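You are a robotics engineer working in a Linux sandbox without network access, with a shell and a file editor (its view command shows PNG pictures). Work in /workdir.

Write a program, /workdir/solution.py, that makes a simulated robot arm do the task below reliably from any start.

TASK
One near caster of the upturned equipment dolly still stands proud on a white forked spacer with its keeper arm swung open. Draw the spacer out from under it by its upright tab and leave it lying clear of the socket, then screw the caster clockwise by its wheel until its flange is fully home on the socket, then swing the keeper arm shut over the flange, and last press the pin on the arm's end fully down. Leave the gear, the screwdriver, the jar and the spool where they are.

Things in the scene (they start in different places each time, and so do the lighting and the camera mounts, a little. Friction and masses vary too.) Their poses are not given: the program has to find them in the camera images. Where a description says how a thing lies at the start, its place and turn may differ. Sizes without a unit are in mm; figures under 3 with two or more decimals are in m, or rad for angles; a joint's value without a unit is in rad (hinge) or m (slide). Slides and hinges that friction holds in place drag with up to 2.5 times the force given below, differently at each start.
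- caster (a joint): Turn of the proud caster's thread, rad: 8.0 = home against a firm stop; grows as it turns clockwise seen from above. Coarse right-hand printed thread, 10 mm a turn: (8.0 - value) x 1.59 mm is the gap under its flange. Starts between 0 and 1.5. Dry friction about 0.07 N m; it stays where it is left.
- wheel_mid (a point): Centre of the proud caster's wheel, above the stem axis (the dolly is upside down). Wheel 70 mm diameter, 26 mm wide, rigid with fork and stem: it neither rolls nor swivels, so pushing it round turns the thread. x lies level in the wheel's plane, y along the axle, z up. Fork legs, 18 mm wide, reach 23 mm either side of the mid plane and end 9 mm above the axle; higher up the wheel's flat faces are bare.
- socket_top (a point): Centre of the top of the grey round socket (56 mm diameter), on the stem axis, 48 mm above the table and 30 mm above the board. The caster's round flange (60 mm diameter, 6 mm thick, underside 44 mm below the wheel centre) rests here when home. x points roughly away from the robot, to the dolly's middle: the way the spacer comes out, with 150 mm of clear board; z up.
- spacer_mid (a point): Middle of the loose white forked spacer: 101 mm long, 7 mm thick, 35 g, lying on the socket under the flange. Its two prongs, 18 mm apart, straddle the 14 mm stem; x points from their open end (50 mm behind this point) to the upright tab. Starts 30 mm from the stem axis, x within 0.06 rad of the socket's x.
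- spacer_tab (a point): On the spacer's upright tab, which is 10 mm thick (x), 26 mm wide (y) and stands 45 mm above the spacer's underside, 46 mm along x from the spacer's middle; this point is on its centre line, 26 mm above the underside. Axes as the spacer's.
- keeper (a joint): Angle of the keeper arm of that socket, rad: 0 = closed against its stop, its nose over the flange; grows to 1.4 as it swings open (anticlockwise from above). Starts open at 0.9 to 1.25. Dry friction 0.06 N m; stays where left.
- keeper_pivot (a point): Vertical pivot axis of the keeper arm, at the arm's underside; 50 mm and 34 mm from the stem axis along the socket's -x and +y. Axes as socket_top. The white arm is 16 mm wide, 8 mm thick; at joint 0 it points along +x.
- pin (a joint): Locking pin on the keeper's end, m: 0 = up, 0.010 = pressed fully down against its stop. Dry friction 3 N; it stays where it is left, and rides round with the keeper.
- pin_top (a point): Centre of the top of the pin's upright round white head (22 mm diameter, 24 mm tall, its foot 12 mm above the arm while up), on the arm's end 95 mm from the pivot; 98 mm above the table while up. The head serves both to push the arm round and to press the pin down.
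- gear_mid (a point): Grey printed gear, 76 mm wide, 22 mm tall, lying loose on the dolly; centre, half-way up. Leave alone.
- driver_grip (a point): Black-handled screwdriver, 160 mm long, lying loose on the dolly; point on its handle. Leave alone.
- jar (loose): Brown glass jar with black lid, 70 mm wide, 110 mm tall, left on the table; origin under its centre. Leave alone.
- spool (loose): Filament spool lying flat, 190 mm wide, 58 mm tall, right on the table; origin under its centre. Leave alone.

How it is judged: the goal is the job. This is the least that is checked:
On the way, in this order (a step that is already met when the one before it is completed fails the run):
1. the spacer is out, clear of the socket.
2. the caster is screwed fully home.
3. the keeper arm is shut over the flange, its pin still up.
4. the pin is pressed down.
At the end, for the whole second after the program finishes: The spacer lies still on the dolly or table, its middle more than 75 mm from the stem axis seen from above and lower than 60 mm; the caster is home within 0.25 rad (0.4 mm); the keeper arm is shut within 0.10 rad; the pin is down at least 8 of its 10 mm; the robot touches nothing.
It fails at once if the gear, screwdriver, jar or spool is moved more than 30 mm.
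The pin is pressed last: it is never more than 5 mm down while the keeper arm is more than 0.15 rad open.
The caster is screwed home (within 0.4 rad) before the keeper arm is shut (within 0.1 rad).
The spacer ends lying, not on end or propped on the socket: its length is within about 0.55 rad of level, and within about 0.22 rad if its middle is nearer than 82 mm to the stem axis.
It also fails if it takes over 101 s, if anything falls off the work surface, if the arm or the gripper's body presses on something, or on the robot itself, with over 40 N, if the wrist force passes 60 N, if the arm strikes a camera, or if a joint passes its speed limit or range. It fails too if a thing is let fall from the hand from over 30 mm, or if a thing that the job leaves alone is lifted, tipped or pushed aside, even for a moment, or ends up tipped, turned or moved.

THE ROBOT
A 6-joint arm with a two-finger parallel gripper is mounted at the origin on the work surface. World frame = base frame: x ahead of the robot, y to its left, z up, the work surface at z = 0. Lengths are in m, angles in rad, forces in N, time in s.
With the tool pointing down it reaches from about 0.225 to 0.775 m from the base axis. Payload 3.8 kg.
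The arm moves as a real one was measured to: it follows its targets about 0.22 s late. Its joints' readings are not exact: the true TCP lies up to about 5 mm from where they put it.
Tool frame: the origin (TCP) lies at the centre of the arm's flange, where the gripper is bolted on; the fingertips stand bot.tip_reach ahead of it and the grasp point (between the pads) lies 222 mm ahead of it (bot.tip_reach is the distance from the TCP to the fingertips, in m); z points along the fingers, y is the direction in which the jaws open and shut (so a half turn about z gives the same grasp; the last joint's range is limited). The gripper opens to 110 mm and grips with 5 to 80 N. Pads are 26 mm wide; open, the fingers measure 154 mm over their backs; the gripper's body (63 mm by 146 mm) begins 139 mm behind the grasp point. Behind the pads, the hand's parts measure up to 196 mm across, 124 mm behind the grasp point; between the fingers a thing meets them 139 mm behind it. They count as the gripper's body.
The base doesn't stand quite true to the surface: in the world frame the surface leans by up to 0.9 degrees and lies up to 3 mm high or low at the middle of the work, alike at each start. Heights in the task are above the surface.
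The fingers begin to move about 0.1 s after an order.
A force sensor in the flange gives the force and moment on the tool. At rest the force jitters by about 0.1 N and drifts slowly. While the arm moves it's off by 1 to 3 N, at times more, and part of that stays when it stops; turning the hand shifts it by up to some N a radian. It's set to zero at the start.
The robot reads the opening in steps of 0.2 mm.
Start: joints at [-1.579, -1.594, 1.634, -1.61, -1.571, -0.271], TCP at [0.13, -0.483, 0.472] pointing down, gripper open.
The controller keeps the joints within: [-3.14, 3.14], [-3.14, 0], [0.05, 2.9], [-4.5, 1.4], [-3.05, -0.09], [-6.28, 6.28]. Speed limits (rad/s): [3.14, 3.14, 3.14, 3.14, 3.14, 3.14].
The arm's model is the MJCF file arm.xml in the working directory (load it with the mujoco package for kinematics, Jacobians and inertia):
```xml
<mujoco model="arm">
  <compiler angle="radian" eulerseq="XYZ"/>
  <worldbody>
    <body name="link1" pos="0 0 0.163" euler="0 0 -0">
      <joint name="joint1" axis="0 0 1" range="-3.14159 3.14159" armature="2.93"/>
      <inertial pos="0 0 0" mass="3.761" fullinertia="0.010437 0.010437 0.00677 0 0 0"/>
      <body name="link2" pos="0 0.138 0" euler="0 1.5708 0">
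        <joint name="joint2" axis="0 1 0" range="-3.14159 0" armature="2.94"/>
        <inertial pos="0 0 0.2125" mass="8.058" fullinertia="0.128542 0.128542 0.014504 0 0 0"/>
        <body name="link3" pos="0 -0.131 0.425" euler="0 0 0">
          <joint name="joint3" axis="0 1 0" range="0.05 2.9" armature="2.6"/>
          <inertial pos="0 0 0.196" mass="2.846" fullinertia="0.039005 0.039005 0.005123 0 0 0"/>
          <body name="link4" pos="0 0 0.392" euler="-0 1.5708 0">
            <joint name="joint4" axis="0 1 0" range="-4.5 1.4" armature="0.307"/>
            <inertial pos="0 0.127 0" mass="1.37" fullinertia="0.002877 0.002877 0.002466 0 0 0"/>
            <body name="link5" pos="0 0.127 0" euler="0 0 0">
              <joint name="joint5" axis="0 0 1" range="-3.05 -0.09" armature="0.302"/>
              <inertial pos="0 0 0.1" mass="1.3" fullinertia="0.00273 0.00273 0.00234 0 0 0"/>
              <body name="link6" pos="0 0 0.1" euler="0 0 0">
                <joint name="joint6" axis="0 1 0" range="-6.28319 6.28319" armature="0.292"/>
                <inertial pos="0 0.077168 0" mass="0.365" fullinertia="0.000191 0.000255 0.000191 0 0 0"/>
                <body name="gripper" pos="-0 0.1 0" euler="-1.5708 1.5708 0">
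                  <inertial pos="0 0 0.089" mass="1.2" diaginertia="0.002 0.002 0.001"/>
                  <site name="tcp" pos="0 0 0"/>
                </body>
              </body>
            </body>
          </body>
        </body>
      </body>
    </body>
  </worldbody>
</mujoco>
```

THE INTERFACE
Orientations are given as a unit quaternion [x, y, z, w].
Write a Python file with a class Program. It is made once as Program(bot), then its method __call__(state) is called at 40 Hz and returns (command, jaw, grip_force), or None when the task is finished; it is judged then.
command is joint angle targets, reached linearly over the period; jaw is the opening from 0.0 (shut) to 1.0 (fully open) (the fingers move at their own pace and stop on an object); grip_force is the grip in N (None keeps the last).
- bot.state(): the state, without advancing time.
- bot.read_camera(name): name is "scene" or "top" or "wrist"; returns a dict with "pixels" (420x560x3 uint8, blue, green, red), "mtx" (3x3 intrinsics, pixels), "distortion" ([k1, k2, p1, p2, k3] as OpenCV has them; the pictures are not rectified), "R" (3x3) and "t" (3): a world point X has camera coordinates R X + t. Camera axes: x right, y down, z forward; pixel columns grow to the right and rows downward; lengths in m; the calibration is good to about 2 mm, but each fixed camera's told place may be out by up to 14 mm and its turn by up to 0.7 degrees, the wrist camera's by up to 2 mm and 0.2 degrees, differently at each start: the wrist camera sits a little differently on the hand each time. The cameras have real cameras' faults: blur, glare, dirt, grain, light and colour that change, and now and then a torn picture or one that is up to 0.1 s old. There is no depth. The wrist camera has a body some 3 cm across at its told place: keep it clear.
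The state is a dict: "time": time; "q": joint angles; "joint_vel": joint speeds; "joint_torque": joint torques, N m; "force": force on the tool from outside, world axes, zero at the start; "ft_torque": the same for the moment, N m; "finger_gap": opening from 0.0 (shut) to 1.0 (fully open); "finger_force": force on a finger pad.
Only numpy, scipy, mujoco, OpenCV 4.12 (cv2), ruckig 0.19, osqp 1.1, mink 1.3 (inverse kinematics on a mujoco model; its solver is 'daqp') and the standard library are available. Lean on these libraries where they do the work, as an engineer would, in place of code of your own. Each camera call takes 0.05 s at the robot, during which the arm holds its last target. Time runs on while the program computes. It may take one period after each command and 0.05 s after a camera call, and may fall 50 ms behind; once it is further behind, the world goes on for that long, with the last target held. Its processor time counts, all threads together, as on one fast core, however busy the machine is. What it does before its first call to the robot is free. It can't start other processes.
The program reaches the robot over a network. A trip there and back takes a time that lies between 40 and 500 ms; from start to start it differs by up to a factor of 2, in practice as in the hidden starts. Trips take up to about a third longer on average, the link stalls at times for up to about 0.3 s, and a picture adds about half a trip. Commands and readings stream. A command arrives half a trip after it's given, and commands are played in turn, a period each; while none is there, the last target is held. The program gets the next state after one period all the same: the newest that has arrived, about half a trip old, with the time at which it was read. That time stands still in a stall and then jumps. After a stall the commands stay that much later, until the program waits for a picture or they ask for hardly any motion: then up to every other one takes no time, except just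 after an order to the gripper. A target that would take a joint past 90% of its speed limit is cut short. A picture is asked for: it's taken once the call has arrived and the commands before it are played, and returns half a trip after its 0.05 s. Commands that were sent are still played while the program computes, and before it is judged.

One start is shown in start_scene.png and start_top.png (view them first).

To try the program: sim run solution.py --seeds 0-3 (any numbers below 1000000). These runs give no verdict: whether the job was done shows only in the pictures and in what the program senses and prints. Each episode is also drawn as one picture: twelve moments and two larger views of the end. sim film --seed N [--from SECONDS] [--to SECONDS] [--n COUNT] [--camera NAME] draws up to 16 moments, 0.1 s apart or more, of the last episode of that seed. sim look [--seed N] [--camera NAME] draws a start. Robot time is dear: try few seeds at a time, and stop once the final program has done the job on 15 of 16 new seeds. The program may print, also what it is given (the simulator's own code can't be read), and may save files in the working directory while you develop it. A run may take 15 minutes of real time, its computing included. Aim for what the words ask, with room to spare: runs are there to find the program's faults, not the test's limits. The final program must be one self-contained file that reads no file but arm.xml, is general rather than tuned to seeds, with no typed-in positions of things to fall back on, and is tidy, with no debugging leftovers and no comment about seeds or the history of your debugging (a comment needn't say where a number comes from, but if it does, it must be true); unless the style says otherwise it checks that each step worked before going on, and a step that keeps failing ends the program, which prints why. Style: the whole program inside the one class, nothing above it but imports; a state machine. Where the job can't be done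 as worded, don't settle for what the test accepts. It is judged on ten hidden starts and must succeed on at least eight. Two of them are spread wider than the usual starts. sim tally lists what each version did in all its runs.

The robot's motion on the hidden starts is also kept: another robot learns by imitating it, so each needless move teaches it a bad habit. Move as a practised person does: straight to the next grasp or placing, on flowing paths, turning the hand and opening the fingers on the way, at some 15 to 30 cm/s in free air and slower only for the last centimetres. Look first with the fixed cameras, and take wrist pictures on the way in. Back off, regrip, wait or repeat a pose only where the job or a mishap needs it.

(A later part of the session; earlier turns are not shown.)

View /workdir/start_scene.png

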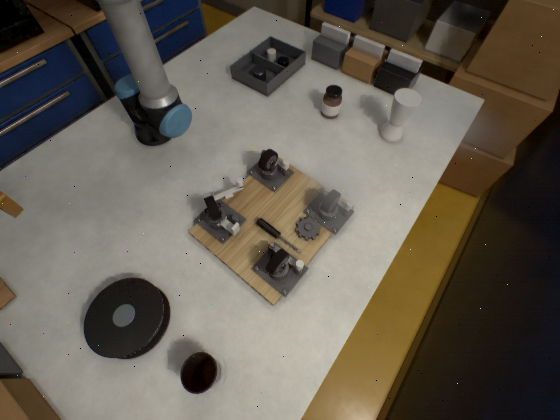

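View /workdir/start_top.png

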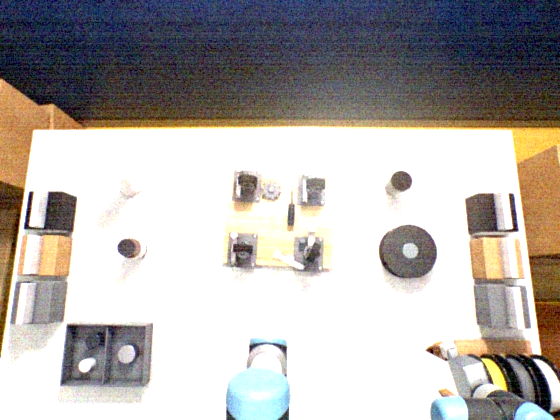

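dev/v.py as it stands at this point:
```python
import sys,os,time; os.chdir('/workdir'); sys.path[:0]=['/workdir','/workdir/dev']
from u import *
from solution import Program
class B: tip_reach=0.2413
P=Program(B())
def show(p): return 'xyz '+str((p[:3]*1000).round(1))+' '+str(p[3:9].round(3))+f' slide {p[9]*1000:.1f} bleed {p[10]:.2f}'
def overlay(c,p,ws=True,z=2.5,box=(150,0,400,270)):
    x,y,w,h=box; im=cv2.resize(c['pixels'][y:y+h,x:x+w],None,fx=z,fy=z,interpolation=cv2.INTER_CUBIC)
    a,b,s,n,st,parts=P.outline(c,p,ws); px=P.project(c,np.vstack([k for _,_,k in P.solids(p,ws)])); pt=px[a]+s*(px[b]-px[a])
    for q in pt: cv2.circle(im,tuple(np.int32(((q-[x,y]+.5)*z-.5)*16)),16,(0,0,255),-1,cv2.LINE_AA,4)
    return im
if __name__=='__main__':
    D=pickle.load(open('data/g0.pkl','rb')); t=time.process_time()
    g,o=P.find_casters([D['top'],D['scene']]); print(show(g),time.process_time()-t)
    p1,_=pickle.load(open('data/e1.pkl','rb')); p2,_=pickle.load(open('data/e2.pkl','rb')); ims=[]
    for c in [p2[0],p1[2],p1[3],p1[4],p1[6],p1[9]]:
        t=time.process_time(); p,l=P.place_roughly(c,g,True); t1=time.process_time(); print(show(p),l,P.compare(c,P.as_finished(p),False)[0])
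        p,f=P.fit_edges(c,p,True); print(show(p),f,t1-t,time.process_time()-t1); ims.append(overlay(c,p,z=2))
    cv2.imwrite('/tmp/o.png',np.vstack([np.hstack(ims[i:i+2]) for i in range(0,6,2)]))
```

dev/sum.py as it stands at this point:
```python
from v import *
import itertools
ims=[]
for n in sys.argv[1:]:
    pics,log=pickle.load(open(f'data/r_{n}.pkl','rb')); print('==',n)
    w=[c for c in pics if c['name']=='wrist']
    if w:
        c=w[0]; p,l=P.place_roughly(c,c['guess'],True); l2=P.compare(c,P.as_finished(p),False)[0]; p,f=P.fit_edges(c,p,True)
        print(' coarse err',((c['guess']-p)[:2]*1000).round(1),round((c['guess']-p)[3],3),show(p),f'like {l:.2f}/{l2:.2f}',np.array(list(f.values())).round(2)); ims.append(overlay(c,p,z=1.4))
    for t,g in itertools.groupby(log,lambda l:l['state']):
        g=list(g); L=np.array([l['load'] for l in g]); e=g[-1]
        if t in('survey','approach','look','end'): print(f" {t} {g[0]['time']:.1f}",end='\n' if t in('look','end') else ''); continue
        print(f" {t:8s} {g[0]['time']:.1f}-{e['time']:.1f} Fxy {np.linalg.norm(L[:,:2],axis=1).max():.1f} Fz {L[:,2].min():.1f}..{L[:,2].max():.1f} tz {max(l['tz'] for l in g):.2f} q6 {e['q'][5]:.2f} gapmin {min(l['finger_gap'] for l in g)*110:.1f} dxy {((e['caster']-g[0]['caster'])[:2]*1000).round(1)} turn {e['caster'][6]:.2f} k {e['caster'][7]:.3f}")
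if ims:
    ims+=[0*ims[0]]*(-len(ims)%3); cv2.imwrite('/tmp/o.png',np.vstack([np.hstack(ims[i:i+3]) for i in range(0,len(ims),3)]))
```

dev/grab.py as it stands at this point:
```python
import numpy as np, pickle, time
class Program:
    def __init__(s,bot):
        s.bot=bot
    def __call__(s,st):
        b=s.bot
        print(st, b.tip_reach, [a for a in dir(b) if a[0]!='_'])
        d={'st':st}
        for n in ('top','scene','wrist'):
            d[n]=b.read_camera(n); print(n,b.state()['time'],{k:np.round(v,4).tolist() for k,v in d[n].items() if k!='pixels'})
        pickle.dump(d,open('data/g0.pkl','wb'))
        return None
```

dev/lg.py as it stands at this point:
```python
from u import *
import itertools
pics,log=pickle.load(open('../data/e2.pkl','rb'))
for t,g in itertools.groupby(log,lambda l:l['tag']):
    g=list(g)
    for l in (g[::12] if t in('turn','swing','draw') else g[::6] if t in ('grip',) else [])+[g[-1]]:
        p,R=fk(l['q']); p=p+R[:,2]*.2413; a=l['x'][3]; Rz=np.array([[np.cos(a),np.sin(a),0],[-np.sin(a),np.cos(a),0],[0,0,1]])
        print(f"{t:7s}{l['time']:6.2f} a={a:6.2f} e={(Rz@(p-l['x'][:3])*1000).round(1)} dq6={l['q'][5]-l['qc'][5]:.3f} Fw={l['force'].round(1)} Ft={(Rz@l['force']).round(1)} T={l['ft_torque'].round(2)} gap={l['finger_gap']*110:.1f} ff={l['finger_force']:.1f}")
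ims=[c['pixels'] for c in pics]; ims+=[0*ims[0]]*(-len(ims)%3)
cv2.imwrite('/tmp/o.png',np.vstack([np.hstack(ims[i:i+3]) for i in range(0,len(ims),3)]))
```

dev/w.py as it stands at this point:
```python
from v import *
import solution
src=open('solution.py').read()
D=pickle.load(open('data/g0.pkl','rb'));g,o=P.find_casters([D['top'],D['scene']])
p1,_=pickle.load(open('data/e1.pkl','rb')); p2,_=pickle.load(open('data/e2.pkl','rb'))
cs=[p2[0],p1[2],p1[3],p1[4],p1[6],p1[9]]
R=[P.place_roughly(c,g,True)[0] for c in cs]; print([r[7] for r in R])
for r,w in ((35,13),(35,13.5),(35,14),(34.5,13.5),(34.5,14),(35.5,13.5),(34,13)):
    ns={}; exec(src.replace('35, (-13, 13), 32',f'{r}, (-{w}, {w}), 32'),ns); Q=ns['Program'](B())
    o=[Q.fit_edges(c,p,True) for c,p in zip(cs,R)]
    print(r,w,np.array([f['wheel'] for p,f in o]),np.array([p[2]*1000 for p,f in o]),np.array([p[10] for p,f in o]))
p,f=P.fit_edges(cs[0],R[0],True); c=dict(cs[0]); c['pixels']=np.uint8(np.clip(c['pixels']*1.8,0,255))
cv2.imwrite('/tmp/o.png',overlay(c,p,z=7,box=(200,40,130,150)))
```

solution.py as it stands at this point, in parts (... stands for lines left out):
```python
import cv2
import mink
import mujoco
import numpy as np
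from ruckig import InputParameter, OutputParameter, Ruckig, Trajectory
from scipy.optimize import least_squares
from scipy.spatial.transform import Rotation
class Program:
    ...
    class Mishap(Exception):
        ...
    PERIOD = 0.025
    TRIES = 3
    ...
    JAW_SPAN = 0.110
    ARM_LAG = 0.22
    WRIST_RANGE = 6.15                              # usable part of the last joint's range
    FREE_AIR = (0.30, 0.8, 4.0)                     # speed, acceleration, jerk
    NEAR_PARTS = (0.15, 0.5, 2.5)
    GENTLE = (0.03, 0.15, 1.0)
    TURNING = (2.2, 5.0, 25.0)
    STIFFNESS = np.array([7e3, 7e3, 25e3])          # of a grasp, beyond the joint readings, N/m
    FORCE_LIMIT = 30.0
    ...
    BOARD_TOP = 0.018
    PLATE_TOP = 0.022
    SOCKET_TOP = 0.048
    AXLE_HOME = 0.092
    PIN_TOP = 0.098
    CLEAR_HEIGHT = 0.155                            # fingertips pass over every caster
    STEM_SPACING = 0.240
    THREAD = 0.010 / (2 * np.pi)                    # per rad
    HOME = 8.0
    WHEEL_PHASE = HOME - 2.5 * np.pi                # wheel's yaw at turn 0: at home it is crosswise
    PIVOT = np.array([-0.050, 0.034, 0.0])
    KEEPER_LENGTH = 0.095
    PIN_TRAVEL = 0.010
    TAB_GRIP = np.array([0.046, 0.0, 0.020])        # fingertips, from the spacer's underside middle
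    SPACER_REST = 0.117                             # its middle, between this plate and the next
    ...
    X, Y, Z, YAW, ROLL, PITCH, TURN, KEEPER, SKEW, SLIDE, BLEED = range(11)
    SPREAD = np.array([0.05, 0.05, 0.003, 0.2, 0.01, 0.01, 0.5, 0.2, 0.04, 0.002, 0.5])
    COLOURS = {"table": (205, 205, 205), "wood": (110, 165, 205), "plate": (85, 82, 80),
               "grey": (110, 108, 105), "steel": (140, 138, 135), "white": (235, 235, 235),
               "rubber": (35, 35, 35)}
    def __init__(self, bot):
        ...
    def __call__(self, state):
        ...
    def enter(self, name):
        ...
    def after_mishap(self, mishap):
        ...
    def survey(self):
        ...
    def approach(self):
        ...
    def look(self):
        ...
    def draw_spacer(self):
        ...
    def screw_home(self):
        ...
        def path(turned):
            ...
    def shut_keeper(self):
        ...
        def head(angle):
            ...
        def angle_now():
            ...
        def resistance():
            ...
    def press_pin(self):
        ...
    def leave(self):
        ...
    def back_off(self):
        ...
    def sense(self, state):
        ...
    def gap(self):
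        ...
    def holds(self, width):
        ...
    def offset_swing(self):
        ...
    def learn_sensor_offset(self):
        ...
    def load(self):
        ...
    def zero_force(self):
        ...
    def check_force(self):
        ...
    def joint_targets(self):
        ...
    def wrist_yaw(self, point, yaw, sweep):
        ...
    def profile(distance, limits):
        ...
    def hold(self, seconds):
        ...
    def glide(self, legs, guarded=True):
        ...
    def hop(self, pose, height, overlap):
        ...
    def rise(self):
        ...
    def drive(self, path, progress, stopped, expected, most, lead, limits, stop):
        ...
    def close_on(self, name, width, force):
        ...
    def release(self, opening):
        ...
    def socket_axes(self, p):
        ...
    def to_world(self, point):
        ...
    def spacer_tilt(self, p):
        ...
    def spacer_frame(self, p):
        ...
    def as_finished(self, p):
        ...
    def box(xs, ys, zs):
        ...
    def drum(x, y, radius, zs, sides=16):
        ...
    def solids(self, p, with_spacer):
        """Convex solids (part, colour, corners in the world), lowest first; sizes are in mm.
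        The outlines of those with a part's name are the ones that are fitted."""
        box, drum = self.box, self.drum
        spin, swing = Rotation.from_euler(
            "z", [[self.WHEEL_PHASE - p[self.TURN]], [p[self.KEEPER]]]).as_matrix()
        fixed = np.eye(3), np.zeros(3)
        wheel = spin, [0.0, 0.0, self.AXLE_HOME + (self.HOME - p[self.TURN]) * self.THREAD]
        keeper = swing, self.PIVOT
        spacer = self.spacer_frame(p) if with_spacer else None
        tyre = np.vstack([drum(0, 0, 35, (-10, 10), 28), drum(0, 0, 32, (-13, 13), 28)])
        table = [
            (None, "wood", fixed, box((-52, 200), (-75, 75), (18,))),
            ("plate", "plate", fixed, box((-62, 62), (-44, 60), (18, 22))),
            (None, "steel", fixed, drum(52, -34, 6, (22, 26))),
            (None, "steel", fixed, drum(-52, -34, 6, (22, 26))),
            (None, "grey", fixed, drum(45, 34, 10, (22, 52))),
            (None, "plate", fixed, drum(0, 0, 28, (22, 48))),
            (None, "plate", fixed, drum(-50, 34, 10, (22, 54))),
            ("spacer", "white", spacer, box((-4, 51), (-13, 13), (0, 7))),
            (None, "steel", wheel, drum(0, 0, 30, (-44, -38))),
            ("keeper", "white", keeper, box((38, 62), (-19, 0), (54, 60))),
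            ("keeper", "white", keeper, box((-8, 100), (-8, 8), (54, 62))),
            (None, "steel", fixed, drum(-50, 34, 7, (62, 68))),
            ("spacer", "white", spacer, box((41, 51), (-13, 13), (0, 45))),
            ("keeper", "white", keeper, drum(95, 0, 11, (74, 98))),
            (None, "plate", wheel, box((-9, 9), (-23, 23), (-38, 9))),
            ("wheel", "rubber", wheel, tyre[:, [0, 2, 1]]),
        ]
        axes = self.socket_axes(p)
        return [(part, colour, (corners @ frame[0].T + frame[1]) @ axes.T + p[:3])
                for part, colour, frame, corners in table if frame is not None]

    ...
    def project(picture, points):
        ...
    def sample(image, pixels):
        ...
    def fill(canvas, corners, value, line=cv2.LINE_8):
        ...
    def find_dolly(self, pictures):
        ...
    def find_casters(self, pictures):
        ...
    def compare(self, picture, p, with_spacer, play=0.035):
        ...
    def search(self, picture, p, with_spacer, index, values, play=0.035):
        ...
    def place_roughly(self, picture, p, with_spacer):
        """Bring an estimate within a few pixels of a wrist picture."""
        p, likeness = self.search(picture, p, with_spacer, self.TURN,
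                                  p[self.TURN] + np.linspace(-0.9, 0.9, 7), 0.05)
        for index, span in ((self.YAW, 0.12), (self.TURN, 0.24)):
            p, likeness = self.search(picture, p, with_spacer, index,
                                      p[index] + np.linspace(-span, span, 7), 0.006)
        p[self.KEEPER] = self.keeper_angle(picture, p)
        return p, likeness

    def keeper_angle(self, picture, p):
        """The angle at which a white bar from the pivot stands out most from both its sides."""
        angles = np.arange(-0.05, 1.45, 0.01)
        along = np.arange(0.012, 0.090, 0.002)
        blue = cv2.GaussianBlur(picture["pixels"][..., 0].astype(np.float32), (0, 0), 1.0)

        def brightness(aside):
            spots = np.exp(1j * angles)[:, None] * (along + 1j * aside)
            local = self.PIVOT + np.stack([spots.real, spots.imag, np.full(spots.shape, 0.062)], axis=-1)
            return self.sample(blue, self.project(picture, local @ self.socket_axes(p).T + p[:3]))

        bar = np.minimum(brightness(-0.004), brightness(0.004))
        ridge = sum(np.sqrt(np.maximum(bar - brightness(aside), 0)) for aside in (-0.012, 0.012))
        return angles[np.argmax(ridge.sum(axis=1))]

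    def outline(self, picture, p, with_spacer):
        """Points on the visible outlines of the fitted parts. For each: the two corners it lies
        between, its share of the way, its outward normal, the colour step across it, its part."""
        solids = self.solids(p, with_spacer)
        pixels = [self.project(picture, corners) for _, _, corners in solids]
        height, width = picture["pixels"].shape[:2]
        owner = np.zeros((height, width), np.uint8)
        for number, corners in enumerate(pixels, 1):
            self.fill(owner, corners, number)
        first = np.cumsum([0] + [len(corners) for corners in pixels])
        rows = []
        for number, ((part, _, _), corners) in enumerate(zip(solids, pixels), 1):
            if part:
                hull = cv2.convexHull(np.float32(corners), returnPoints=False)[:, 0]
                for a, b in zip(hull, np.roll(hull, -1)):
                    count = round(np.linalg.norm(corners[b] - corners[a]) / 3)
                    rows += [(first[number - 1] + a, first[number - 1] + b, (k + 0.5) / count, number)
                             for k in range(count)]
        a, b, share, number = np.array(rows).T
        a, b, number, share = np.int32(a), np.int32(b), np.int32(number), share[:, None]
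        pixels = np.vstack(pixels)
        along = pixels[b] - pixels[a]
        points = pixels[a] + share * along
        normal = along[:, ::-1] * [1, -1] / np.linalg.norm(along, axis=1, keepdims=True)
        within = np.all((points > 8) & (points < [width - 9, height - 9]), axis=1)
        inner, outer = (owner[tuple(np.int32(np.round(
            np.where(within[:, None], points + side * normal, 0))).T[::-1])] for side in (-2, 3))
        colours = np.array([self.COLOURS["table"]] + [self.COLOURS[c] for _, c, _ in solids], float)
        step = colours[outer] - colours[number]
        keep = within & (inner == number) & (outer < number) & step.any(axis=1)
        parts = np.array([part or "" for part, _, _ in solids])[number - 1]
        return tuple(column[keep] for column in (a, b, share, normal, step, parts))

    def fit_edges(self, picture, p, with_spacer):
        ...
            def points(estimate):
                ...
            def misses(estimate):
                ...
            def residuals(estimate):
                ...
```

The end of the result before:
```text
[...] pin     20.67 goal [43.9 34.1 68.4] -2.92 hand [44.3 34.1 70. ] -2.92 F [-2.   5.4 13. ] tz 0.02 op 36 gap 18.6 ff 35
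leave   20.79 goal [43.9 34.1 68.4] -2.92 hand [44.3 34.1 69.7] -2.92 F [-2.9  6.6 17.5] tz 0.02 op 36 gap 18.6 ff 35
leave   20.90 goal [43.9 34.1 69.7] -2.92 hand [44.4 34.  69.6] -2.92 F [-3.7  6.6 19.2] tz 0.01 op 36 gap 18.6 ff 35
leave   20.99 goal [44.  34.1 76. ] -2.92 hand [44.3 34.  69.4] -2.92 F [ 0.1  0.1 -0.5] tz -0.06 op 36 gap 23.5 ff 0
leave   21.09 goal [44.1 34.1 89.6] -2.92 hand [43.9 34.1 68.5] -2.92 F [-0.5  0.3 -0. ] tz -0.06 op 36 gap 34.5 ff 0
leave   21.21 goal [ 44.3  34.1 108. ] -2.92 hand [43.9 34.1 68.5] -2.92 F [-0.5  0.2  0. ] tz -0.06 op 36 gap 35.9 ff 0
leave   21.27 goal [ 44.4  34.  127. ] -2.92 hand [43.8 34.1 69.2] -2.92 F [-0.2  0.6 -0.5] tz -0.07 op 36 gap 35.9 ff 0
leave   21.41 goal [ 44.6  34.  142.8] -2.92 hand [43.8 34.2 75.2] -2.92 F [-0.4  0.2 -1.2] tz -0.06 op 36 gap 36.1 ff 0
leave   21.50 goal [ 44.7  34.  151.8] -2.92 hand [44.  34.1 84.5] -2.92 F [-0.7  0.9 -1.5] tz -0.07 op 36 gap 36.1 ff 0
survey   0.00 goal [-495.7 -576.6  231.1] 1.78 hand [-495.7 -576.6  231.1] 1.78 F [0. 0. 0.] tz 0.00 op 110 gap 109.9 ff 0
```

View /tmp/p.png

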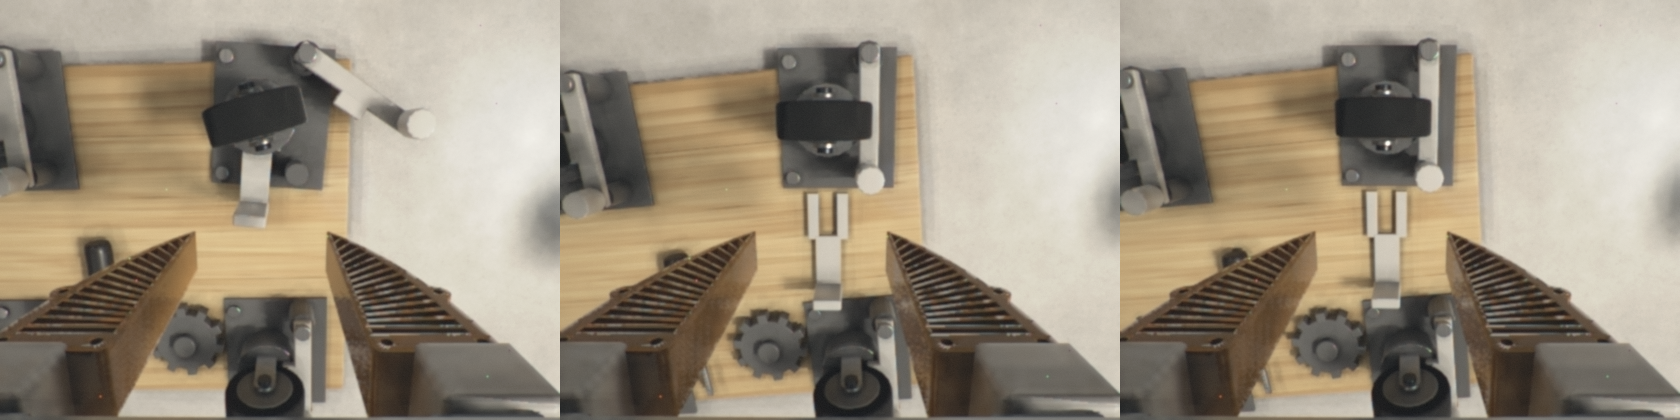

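```bash
cd /workdir; (cat solution.py dev/tail.py; cat <<'E'
    def draw_spacer(s):
        yield
        return "end"
E
) > dev/lookonly.py; sim run dev/lookonly.py --seeds 4-15 > /tmp/out.txt; grep -v -e peaks -e drawn -e printed /tmp/out.txt; grep -o 'LOG .*' /tmp/out.txt | cut -c5- > data/set.txt; echo -e "bd133c\nf8a00e\n20803b" >> data/set.txt; python dev/sum.py $(cat data/set.txt) | grep coarse
```

View /tmp/o.png

```text
seed 4: ran (6.12 s, 0.23 s of it while the program computed)
    LOG 37d5c5
seed 5: ran (6.31 s, 0.24 s of it while the program computed)
    LOG 767d2d
seed 6: ran (6.07 s, 0.26 s of it while the program computed)
    LOG ce6a13
seed 7: ran (5.82 s, 0.26 s of it while the program computed)
    LOG c20212
seed 8: ran (5.7 s, 0.23 s of it while the program computed)
    LOG b5199c
seed 9: ran (5.56 s, 0.23 s of it while the program computed)
    LOG b1329a
seed 10: ran (5.51 s, 0.24 s of it while the program computed)
    LOG 337b28
seed 11: ran (6.53 s, 0.26 s of it while the program computed)
    LOG 6e2f6e
seed 12: ran (6.32 s, 0.25 s of it while the program computed)
    LOG 2115a5
seed 13: ran (5.73 s, 0.24 s of it while the program computed)
    LOG b60f38
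seed 14: ran (5.69 s, 0.25 s of it while the program computed)
    LOG 89a48f
seed 15: ran (5.78 s, 0.24 s of it while the program computed)
    LOG c20cb4
12 run
 coarse err [-12.3  -2. ] 0.078 xyz [ 513.6 -170.6   -2.7] [ 0.072  0.003 -0.007  0.743  1.08  -0.006] slide -0.7 bleed -0.39 like 0.77/0.59 [0.9  0.72 0.93]
 coarse err [-3.1 -0.7] 0.095 xyz [491.1 147.2   0.4] [ 0.155  0.006  0.     0.054  0.971 -0.024] slide -0.2 bleed -0.18 like 0.87/0.61 [0.69 0.85 0.76]
 coarse err [-0.1 -4.9] 0.019 xyz [467.5 210.8   2.6] [-0.269  0.008  0.002  0.809  0.732  0.022] slide 0.2 bleed -0.36 like 0.86/0.65 [0.79 0.95 0.97]
 coarse err [-20.1  -2.2] -0.088 xyz [616.2 -43.6  -0.1] [ 0.038  0.01   0.     0.762  1.073 -0.035] slide 0.2 bleed -0.43 like 0.81/0.61 [0.94 0.85 0.67]
 coarse err [ 0.8 -3.5] -0.001 xyz [471.3 -94.3  -1.9] [ 0.051  0.007  0.     0.266  1.05  -0.045] slide 0.2 bleed -0.45 like 0.80/0.52 [0.76 0.97 1.  ]
 coarse err [6.3 1.3] -0.059 xyz [ 501.8 -119.1    0. ] [ 0.009  0.001 -0.002  0.936  1.08   0.031] slide -0.7 bleed -0.57 like 0.87/0.63 [0.85 0.52 1.  ]
 coarse err [-15.    9.2] -0.095 xyz [ 601.  -173.2   -1.8] [ 0.095  0.001 -0.003  0.49   1.005  0.006] slide -0.5 bleed -0.55 like 0.89/0.56 [0.82 0.54 1.  ]
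 coarse err [-22.3 -11.3] 0.124 xyz [404.9 298.7   1.8] [-0.224  0.01  -0.     1.273  0.986 -0.008] slide -0.1 bleed -0.39 like 0.80/0.61 [0.82 0.71 1.  ]
 coarse err [ 3.  -3.8] 0.08 xyz [601.2 197.2   2.6] [-0.28   0.007  0.     1.401  1.128 -0.047] slide 0.7 bleed -0.50 like 0.80/0.59 [0.72 0.92 0.82]
 coarse err [-3.   0.5] 0.043 xyz [499.2  81.4   0.7] [-0.093  0.001  0.002  1.233  0.996  0.011] slide 0.0 bleed -0.25 like 0.84/0.61 [0.66 0.95 0.79]
 coarse err [-12.2  11.8] -0.049 xyz [ 504.5 -165.2   -1.4] [0.249 0.002 0.002 0.048 0.954 0.011] slide 0.2 bleed -0.34 like 0.77/0.58 [0.55 0.75 0.7 ]
 coarse err [-5.4  6.8] 0.055 xyz [528.2 -24.9   0.3] [ 0.245  0.005 -0.004  1.183  1.026  0.014] slide 0.4 bleed -0.36 like 0.80/0.54 [0.66 0.81 0.87]
 coarse err [-6.8  8.7] 0.004 xyz [497.9 -28.9   0.7] [ 0.646  0.005 -0.008  1.091  1.091  0.046] slide -0.5 bleed -0.56 like 0.87/0.65 [0.82 0.51 0.98]
 coarse err [0.7 5. ] 0.078 xyz [595.5 112.9   1.5] [-0.028  0.005 -0.003  1.381  0.856 -0.012] slide -0.2 bleed -0.49 like 0.88/0.63 [0.86 0.75 0.8 ]
 coarse err [ 1.  -1.7] 0.06 xyz [ 463.1 -177.9   -0.4] [-0.41   0.001  0.001  0.875  1.071  0.05 ] slide 0.1 bleed -0.51 like 0.83/0.59 [0.46 0.67 0.82]
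```

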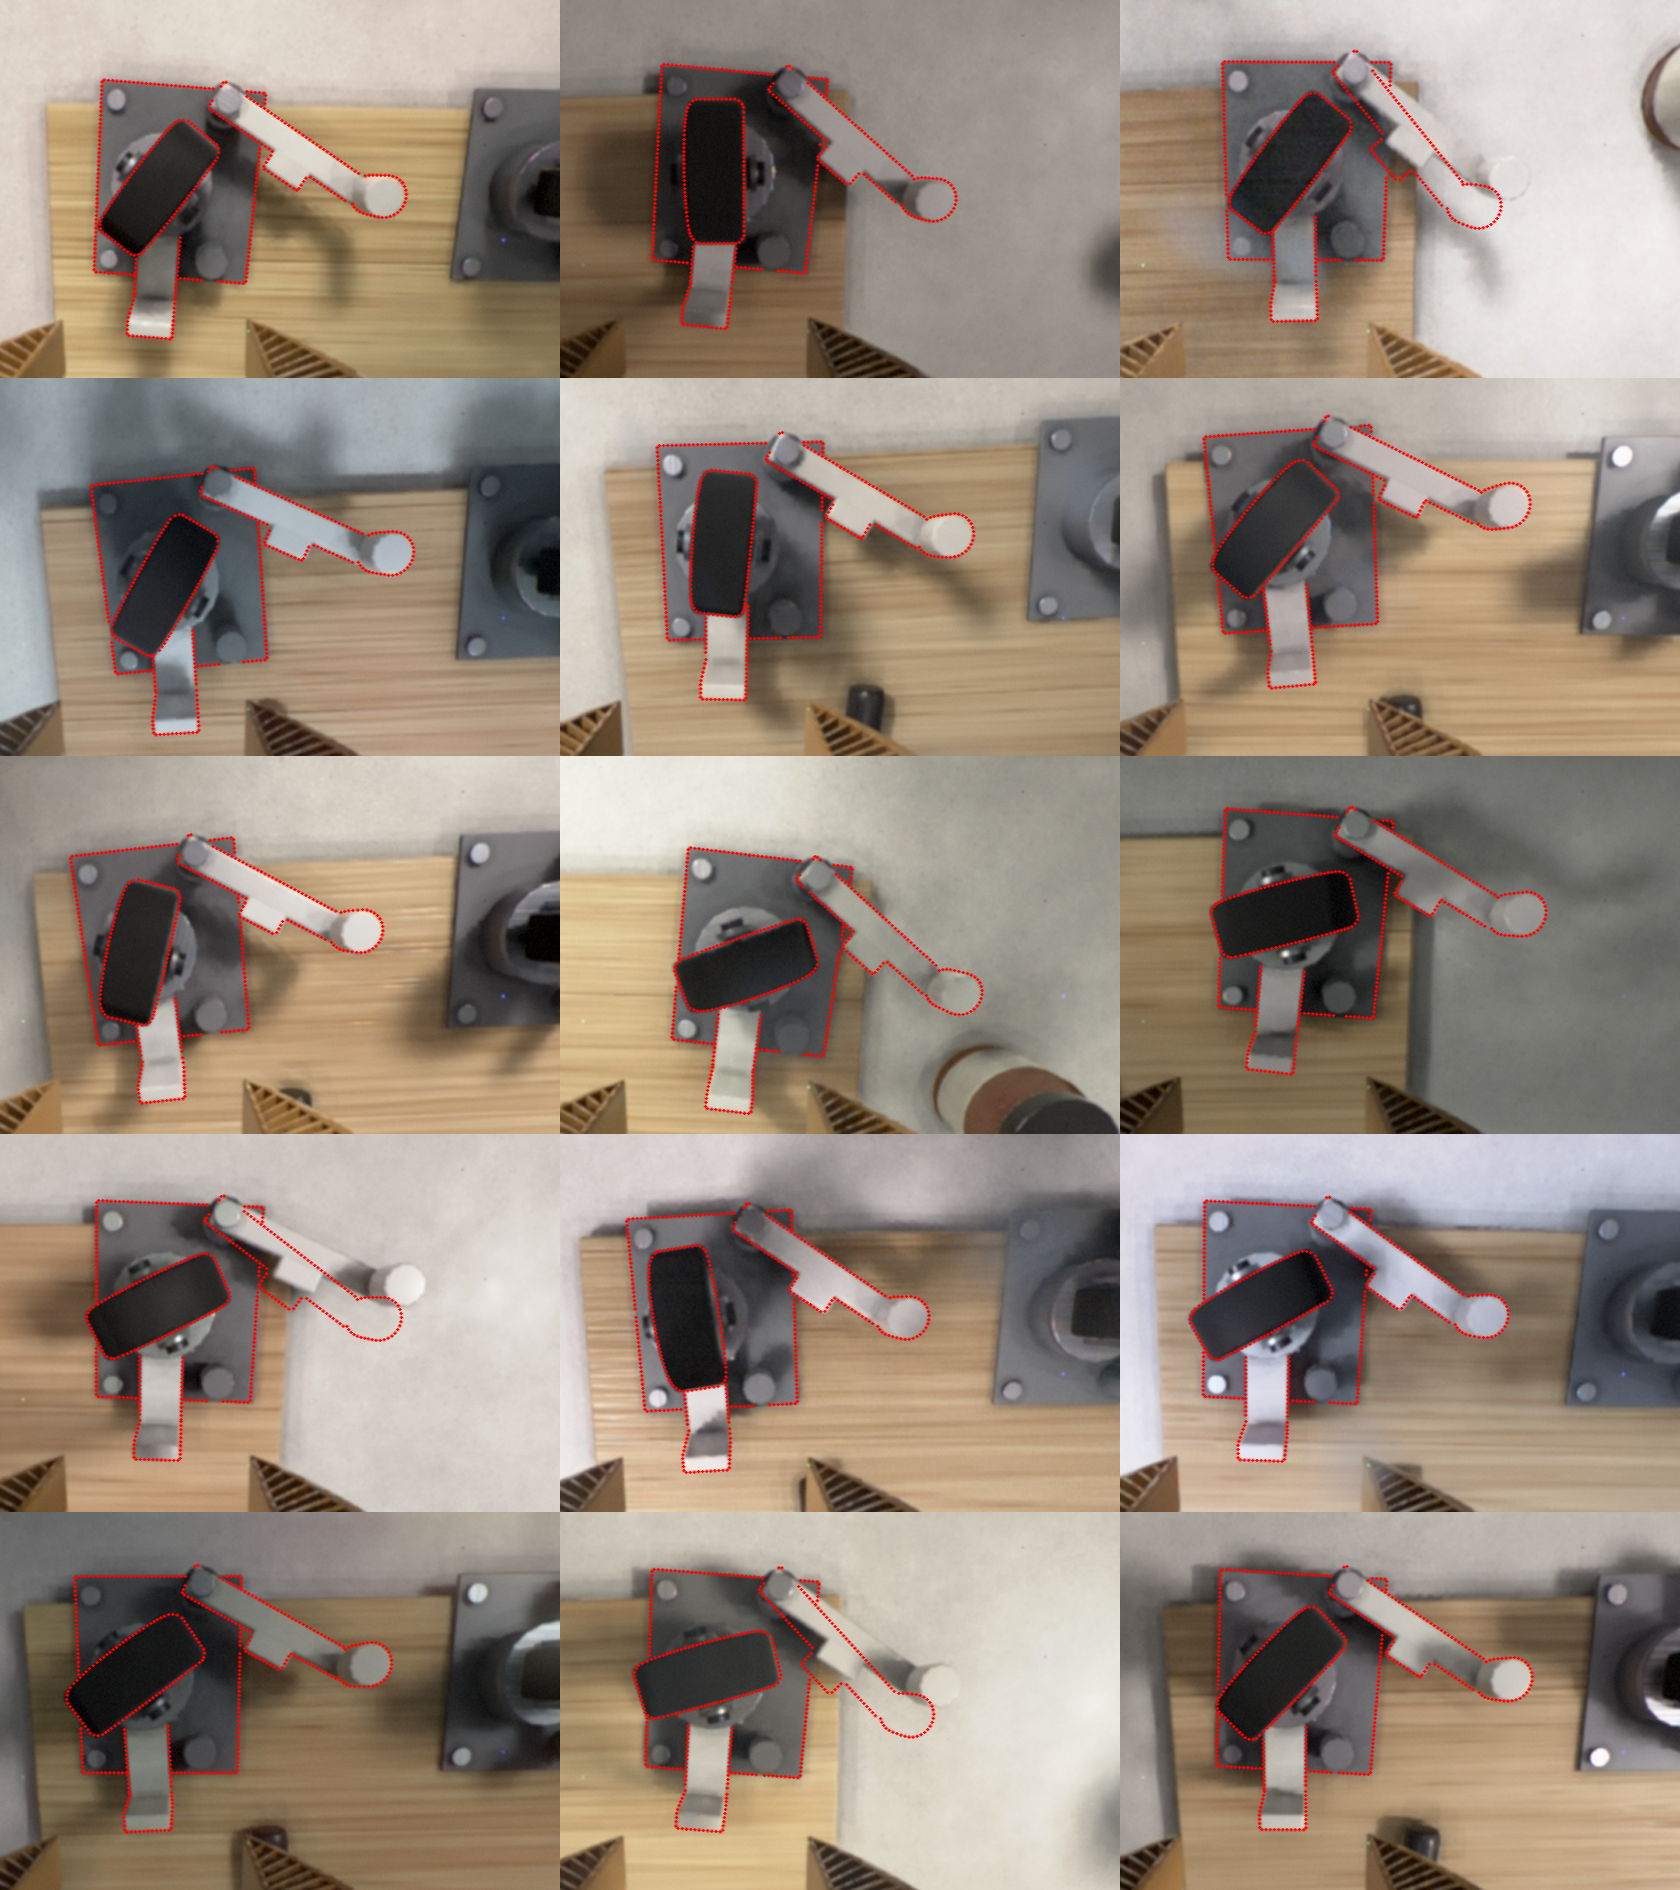

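```bash
cd /workdir; python - <<'E'
s=open('solution.py').read()
a=s.index("        p[self.KEEPER] = self.keeper_angle(picture, p)\n        return p, likeness"); b=s.index("    def outline(")
s=s[:a]+'''        return p, likeness

    def keeper_angle(self, picture, p):
        """The angle at which the top outlines of the arm, its nose and the pin's head lie best
        along edges. White on the white table, they are faint, so faint edges count nearly fully."""
        rim = np.exp(1j * np.linspace(0, 2 * np.pi, 36, endpoint=False))
        pieces = [  # points (mm, from the pivot), normal, height
            (np.arange(12, 80, 2) + 8j, 1j, 62), (np.r_[12:37:2, 64:80:2] - 8j, 1j, 62),
            (np.arange(40, 61, 2) - 19j, 1j, 61), (38 - 1j * np.arange(10, 19, 2), 1, 61),
            (62 - 1j * np.arange(10, 19, 2), 1, 61), (95 + 11 * rim, rim, 98)]
        spots, normals, heights = np.hstack([np.broadcast_arrays(*piece) for piece in pieces])
        angles = np.arange(-0.05, 1.42, 0.005)
        image = cv2.GaussianBlur(picture["pixels"].astype(np.float32), (0, 0), 0.8)

        def step_along(direction):
            sides = []
            for offset in (-0.9, 0.9):
                moved = np.exp(1j * angles)[:, None] * (spots + offset * direction)
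                local = np.stack(np.broadcast_arrays(moved.real, moved.imag, heights.real), axis=-1)
                world = (self.PIVOT + local / 1000) @ self.socket_axes(p).T + p[:3]
                sides.append(self.sample(image, self.project(picture, world)))
            return np.linalg.norm(sides[1] - sides[0], axis=-1)

        across, along = step_along(normals), step_along(1j * normals)
        score = ((across - along) / (across + along + 8.0)).mean(axis=1)
        best = np.argmax(score)
        return angles[best], score[best] - score[abs(angles - angles[best]) > 0.12].max()

    def free_board(self, picture, p):
        """Middle of the bare board between this plate and the next, along the spacer's way."""
        xs = np.arange(0.155, 0.205, 0.001)
        strip = np.stack(np.meshgrid(xs, np.arange(-0.016, 0.017, 0.002), [self.PLATE_TOP]), axis=-1)
        world = strip[:, :, 0] @ self.socket_axes(p).T + p[:3]
        colour = np.median(self.sample(picture["pixels"], self.project(picture, world)), axis=0)
        woodiness = (colour[:, 2] - colour[:, 0]) / (colour.sum(axis=1) + 10)
        edge = xs[3 + np.argmax(woodiness[:-6] - woodiness[6:])]
        return (0.062 + edge) / 2

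'''+s[b:]
s=s.replace('("keeper", "white", keeper','(None, "white", keeper')
open('solution.py','w').write(s)
E
cat > dev/k.py <<'E'
from v import *
ims=[]; R=[]
cs=[]
for n in open('data/set.txt').read().split():
    pics,log=pickle.load(open(f'data/r_{n}.pkl','rb')); c=[c for c in pics if c['name']=='wrist'][0]; cs.append((c,c['guess']))
D=pickle.load(open('data/g0.pkl','rb'));g,o=P.find_casters([D['top'],D['scene']])
cs+=[(pickle.load(open('data/e2.pkl','rb'))[0][0],g),(pickle.load(open('data/e1.pkl','rb'))[0][3],g)]
for c,g in cs:
    p,l=P.place_roughly(c,g,True); p,f=P.fit_edges(c,p,True); t=time.time(); k,m=P.keeper_angle(c,p); t=time.time()-t; p[7]=k; mid=P.free_board(c,p)
    print(show(p),f'margin {m:.2f} like {l:.2f} gap {2*(mid-.062)*1000:.0f}',np.array(list(f.values())).round(2),round(t,3))
    im=overlay(c,p,z=1.2,box=(150,0,400,330)); W=lambda x:np.int32((P.project(c,np.array(x)@P.socket_axes(p).T+p[:3])-[150,0])*1.2)
    cv2.circle(im,W([-.05+.095*np.cos(k),.034+.095*np.sin(k),.098]),4,(255,0,0),-1); cv2.line(im,W([2*mid-.062,-.016,.022]),W([2*mid-.062,.016,.022]),(0,255,0)); ims.append(im); R.append((c,p))
ims+=[0*ims[0]]*(-len(ims)%4); cv2.imwrite('/tmp/o.png',np.vstack([np.hstack(ims[i:i+4]) for i in range(0,len(ims),4)]))
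pickle.dump(R,open('data/fits.pkl','wb'))
# edge profile per plate side
for name,f in (('+x',lambda d:[(.062+d,y,.022) for y in np.r_[-.04:-.018:.002,.048:.058:.002]]),('-x',lambda d:[(-.062-d,y,.022) for y in np.r_[-.04:.015:.002]]),('+y',lambda d:[(x,.06+d,.022) for x in np.r_[.01:.058:.002]]),('-y',lambda d:[(x,-.044-d,.022) for x in np.r_[-.058:-.03:.002,.04:.058:.002]])):
    ds=np.arange(-.004,.004,.0001); o=[]
    for c,p in R:
        pr=P.sample(c['pixels'].astype(np.float32),P.project(c,np.array([f(d) for d in ds])@P.socket_axes(p).T+p[:3]))[...,2].mean(1); o.append(ds[5+np.argmax(pr[10:]-pr[:-10])]*1000)
    print(name,np.round(o,1))
E
cd dev; python k.py
```

View /tmp/o.png

```text
xyz [ 513.6 -170.6   -2.2] [ 0.071  0.003 -0.007  0.742  1.085 -0.005] slide -1.0 bleed -0.23 margin 0.50 like 0.77 gap 115 [0.9  0.78 0.92] 0.012
xyz [491.1 146.7  -0.6] [ 0.161  0.003  0.002  0.059  0.975 -0.026] slide -0.1 bleed -0.11 margin 0.39 like 0.87 gap 118 [0.61 0.91 0.8 ] 0.012
xyz [467.3 210.6   2.2] [-0.268  0.007  0.003  0.81   0.965  0.023] slide 0.3 bleed -0.28 margin 0.38 like 0.86 gap 118 [0.67 0.97 0.97] 0.012
xyz [616.3 -43.8   0.3] [ 0.044  0.009 -0.001  0.774  1.065 -0.044] slide -0.2 bleed -0.15 margin 0.59 like 0.81 gap 119 [0.88 0.86 0.6 ] 0.011
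xyz [471.5 -94.7  -1.7] [ 0.053  0.005  0.001  0.268  1.05  -0.044] slide -0.2 bleed -0.26 margin 0.58 like 0.80 gap 113 [0.7  0.98 1.  ] 0.011
xyz [ 501.8 -119.3   -0. ] [ 0.01   0.001 -0.001  0.936  1.085  0.032] slide -0.7 bleed -0.50 margin 0.51 like 0.87 gap 121 [0.86 0.55 1.  ] 0.012
xyz [ 601.1 -173.6   -1.9] [ 0.095  0.001 -0.     0.486  1.015  0.011] slide -0.9 bleed -0.32 margin 0.63 like 0.89 gap 115 [0.76 0.53 1.  ] 0.011
xyz [404.7 298.5   1. ] [-0.225  0.01   0.003  1.273  0.995 -0.004] slide 0.1 bleed -0.33 margin 0.38 like 0.80 gap 118 [0.71 0.71 1.  ] 0.012
xyz [601.4 196.7   1.5] [-0.284  0.005 -0.001  1.398  1.14  -0.036] slide 0.7 bleed -0.38 margin 0.52 like 0.80 gap 120 [0.54 0.93 0.77] 0.012
xyz [499.   81.2   0.3] [-0.09   0.001  0.003  1.237  1.195  0.011] slide 0.0 bleed -0.23 margin 0.38 like 0.84 gap 120 [0.64 0.94 0.77] 0.011
xyz [ 504.7 -165.3   -1. ] [0.246 0.    0.001 0.044 0.955 0.014] slide -0.1 bleed -0.21 margin 0.58 like 0.77 gap 116 [0.53 0.75 0.64] 0.01
xyz [528.2 -25.1  -0.2] [ 0.248  0.004 -0.003  1.184  1.025  0.013] slide 0.6 bleed -0.33 margin 0.56 like 0.80 gap 118 [0.59 0.86 0.85] 0.011
xyz [498.1 -29.1   0.3] [ 0.647  0.005 -0.008  1.091  1.095  0.049] slide -0.5 bleed -0.55 margin 0.49 like 0.87 gap 117 [0.84 0.52 0.98] 0.011
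xyz [595.5 112.8   1.5] [-0.027  0.005 -0.003  1.379  1.075 -0.012] slide -0.2 bleed -0.48 margin 0.41 like 0.88 gap 118 [0.84 0.76 0.8 ] 0.011
xyz [ 463.4 -178.2   -0.2] [-0.404  0.001 -0.001  0.872  1.07   0.045] slide -0.4 bleed -0.19 margin 0.52 like 0.83 gap 119 [0.49 0.76 0.76] 0.014
xyz [504.1  28.9   0.8] [-0.427  0.003 -0.001  0.585  1.255  0.012] slide -0.1 bleed -0.37 margin 0.34 like 0.85 gap 115 [0.92 0.74 1.  ] 0.013
xyz [504.3  28.9   0.9] [-0.429  0.003 -0.002  0.582  1.265  0.01 ] slide -0.0 bleed -0.52 margin 0.40 like 0.84 gap 116 [0.89 0.65 1.  ] 0.013
+x [0.3 1.7 1.4 0.6 1.8 0.6 1.  1.5 0.9 1.1 0.7 1.3 0.7 0.5 0.5 1.1 0.7]
-x [-0.   0.1  0.3  0.1  0.1  0.3  0.2  0.4  3.4  0.2  3.4  3.1  0.2  0.4  3.4  0.3  0.4]
+y [0.6 2.9 1.7 1.4 1.6 0.7 1.6 1.7 2.5 2.6 2.  1.5 0.9 0.8 0.7 0.7 0.7]
-y [ 0.3 -0.3  0.2  0.1  0.2  1.4 -0.1  0.2  0.1  0.8 -0.   0.1  0.6  1.6  1.3  0.3  0.4]
```

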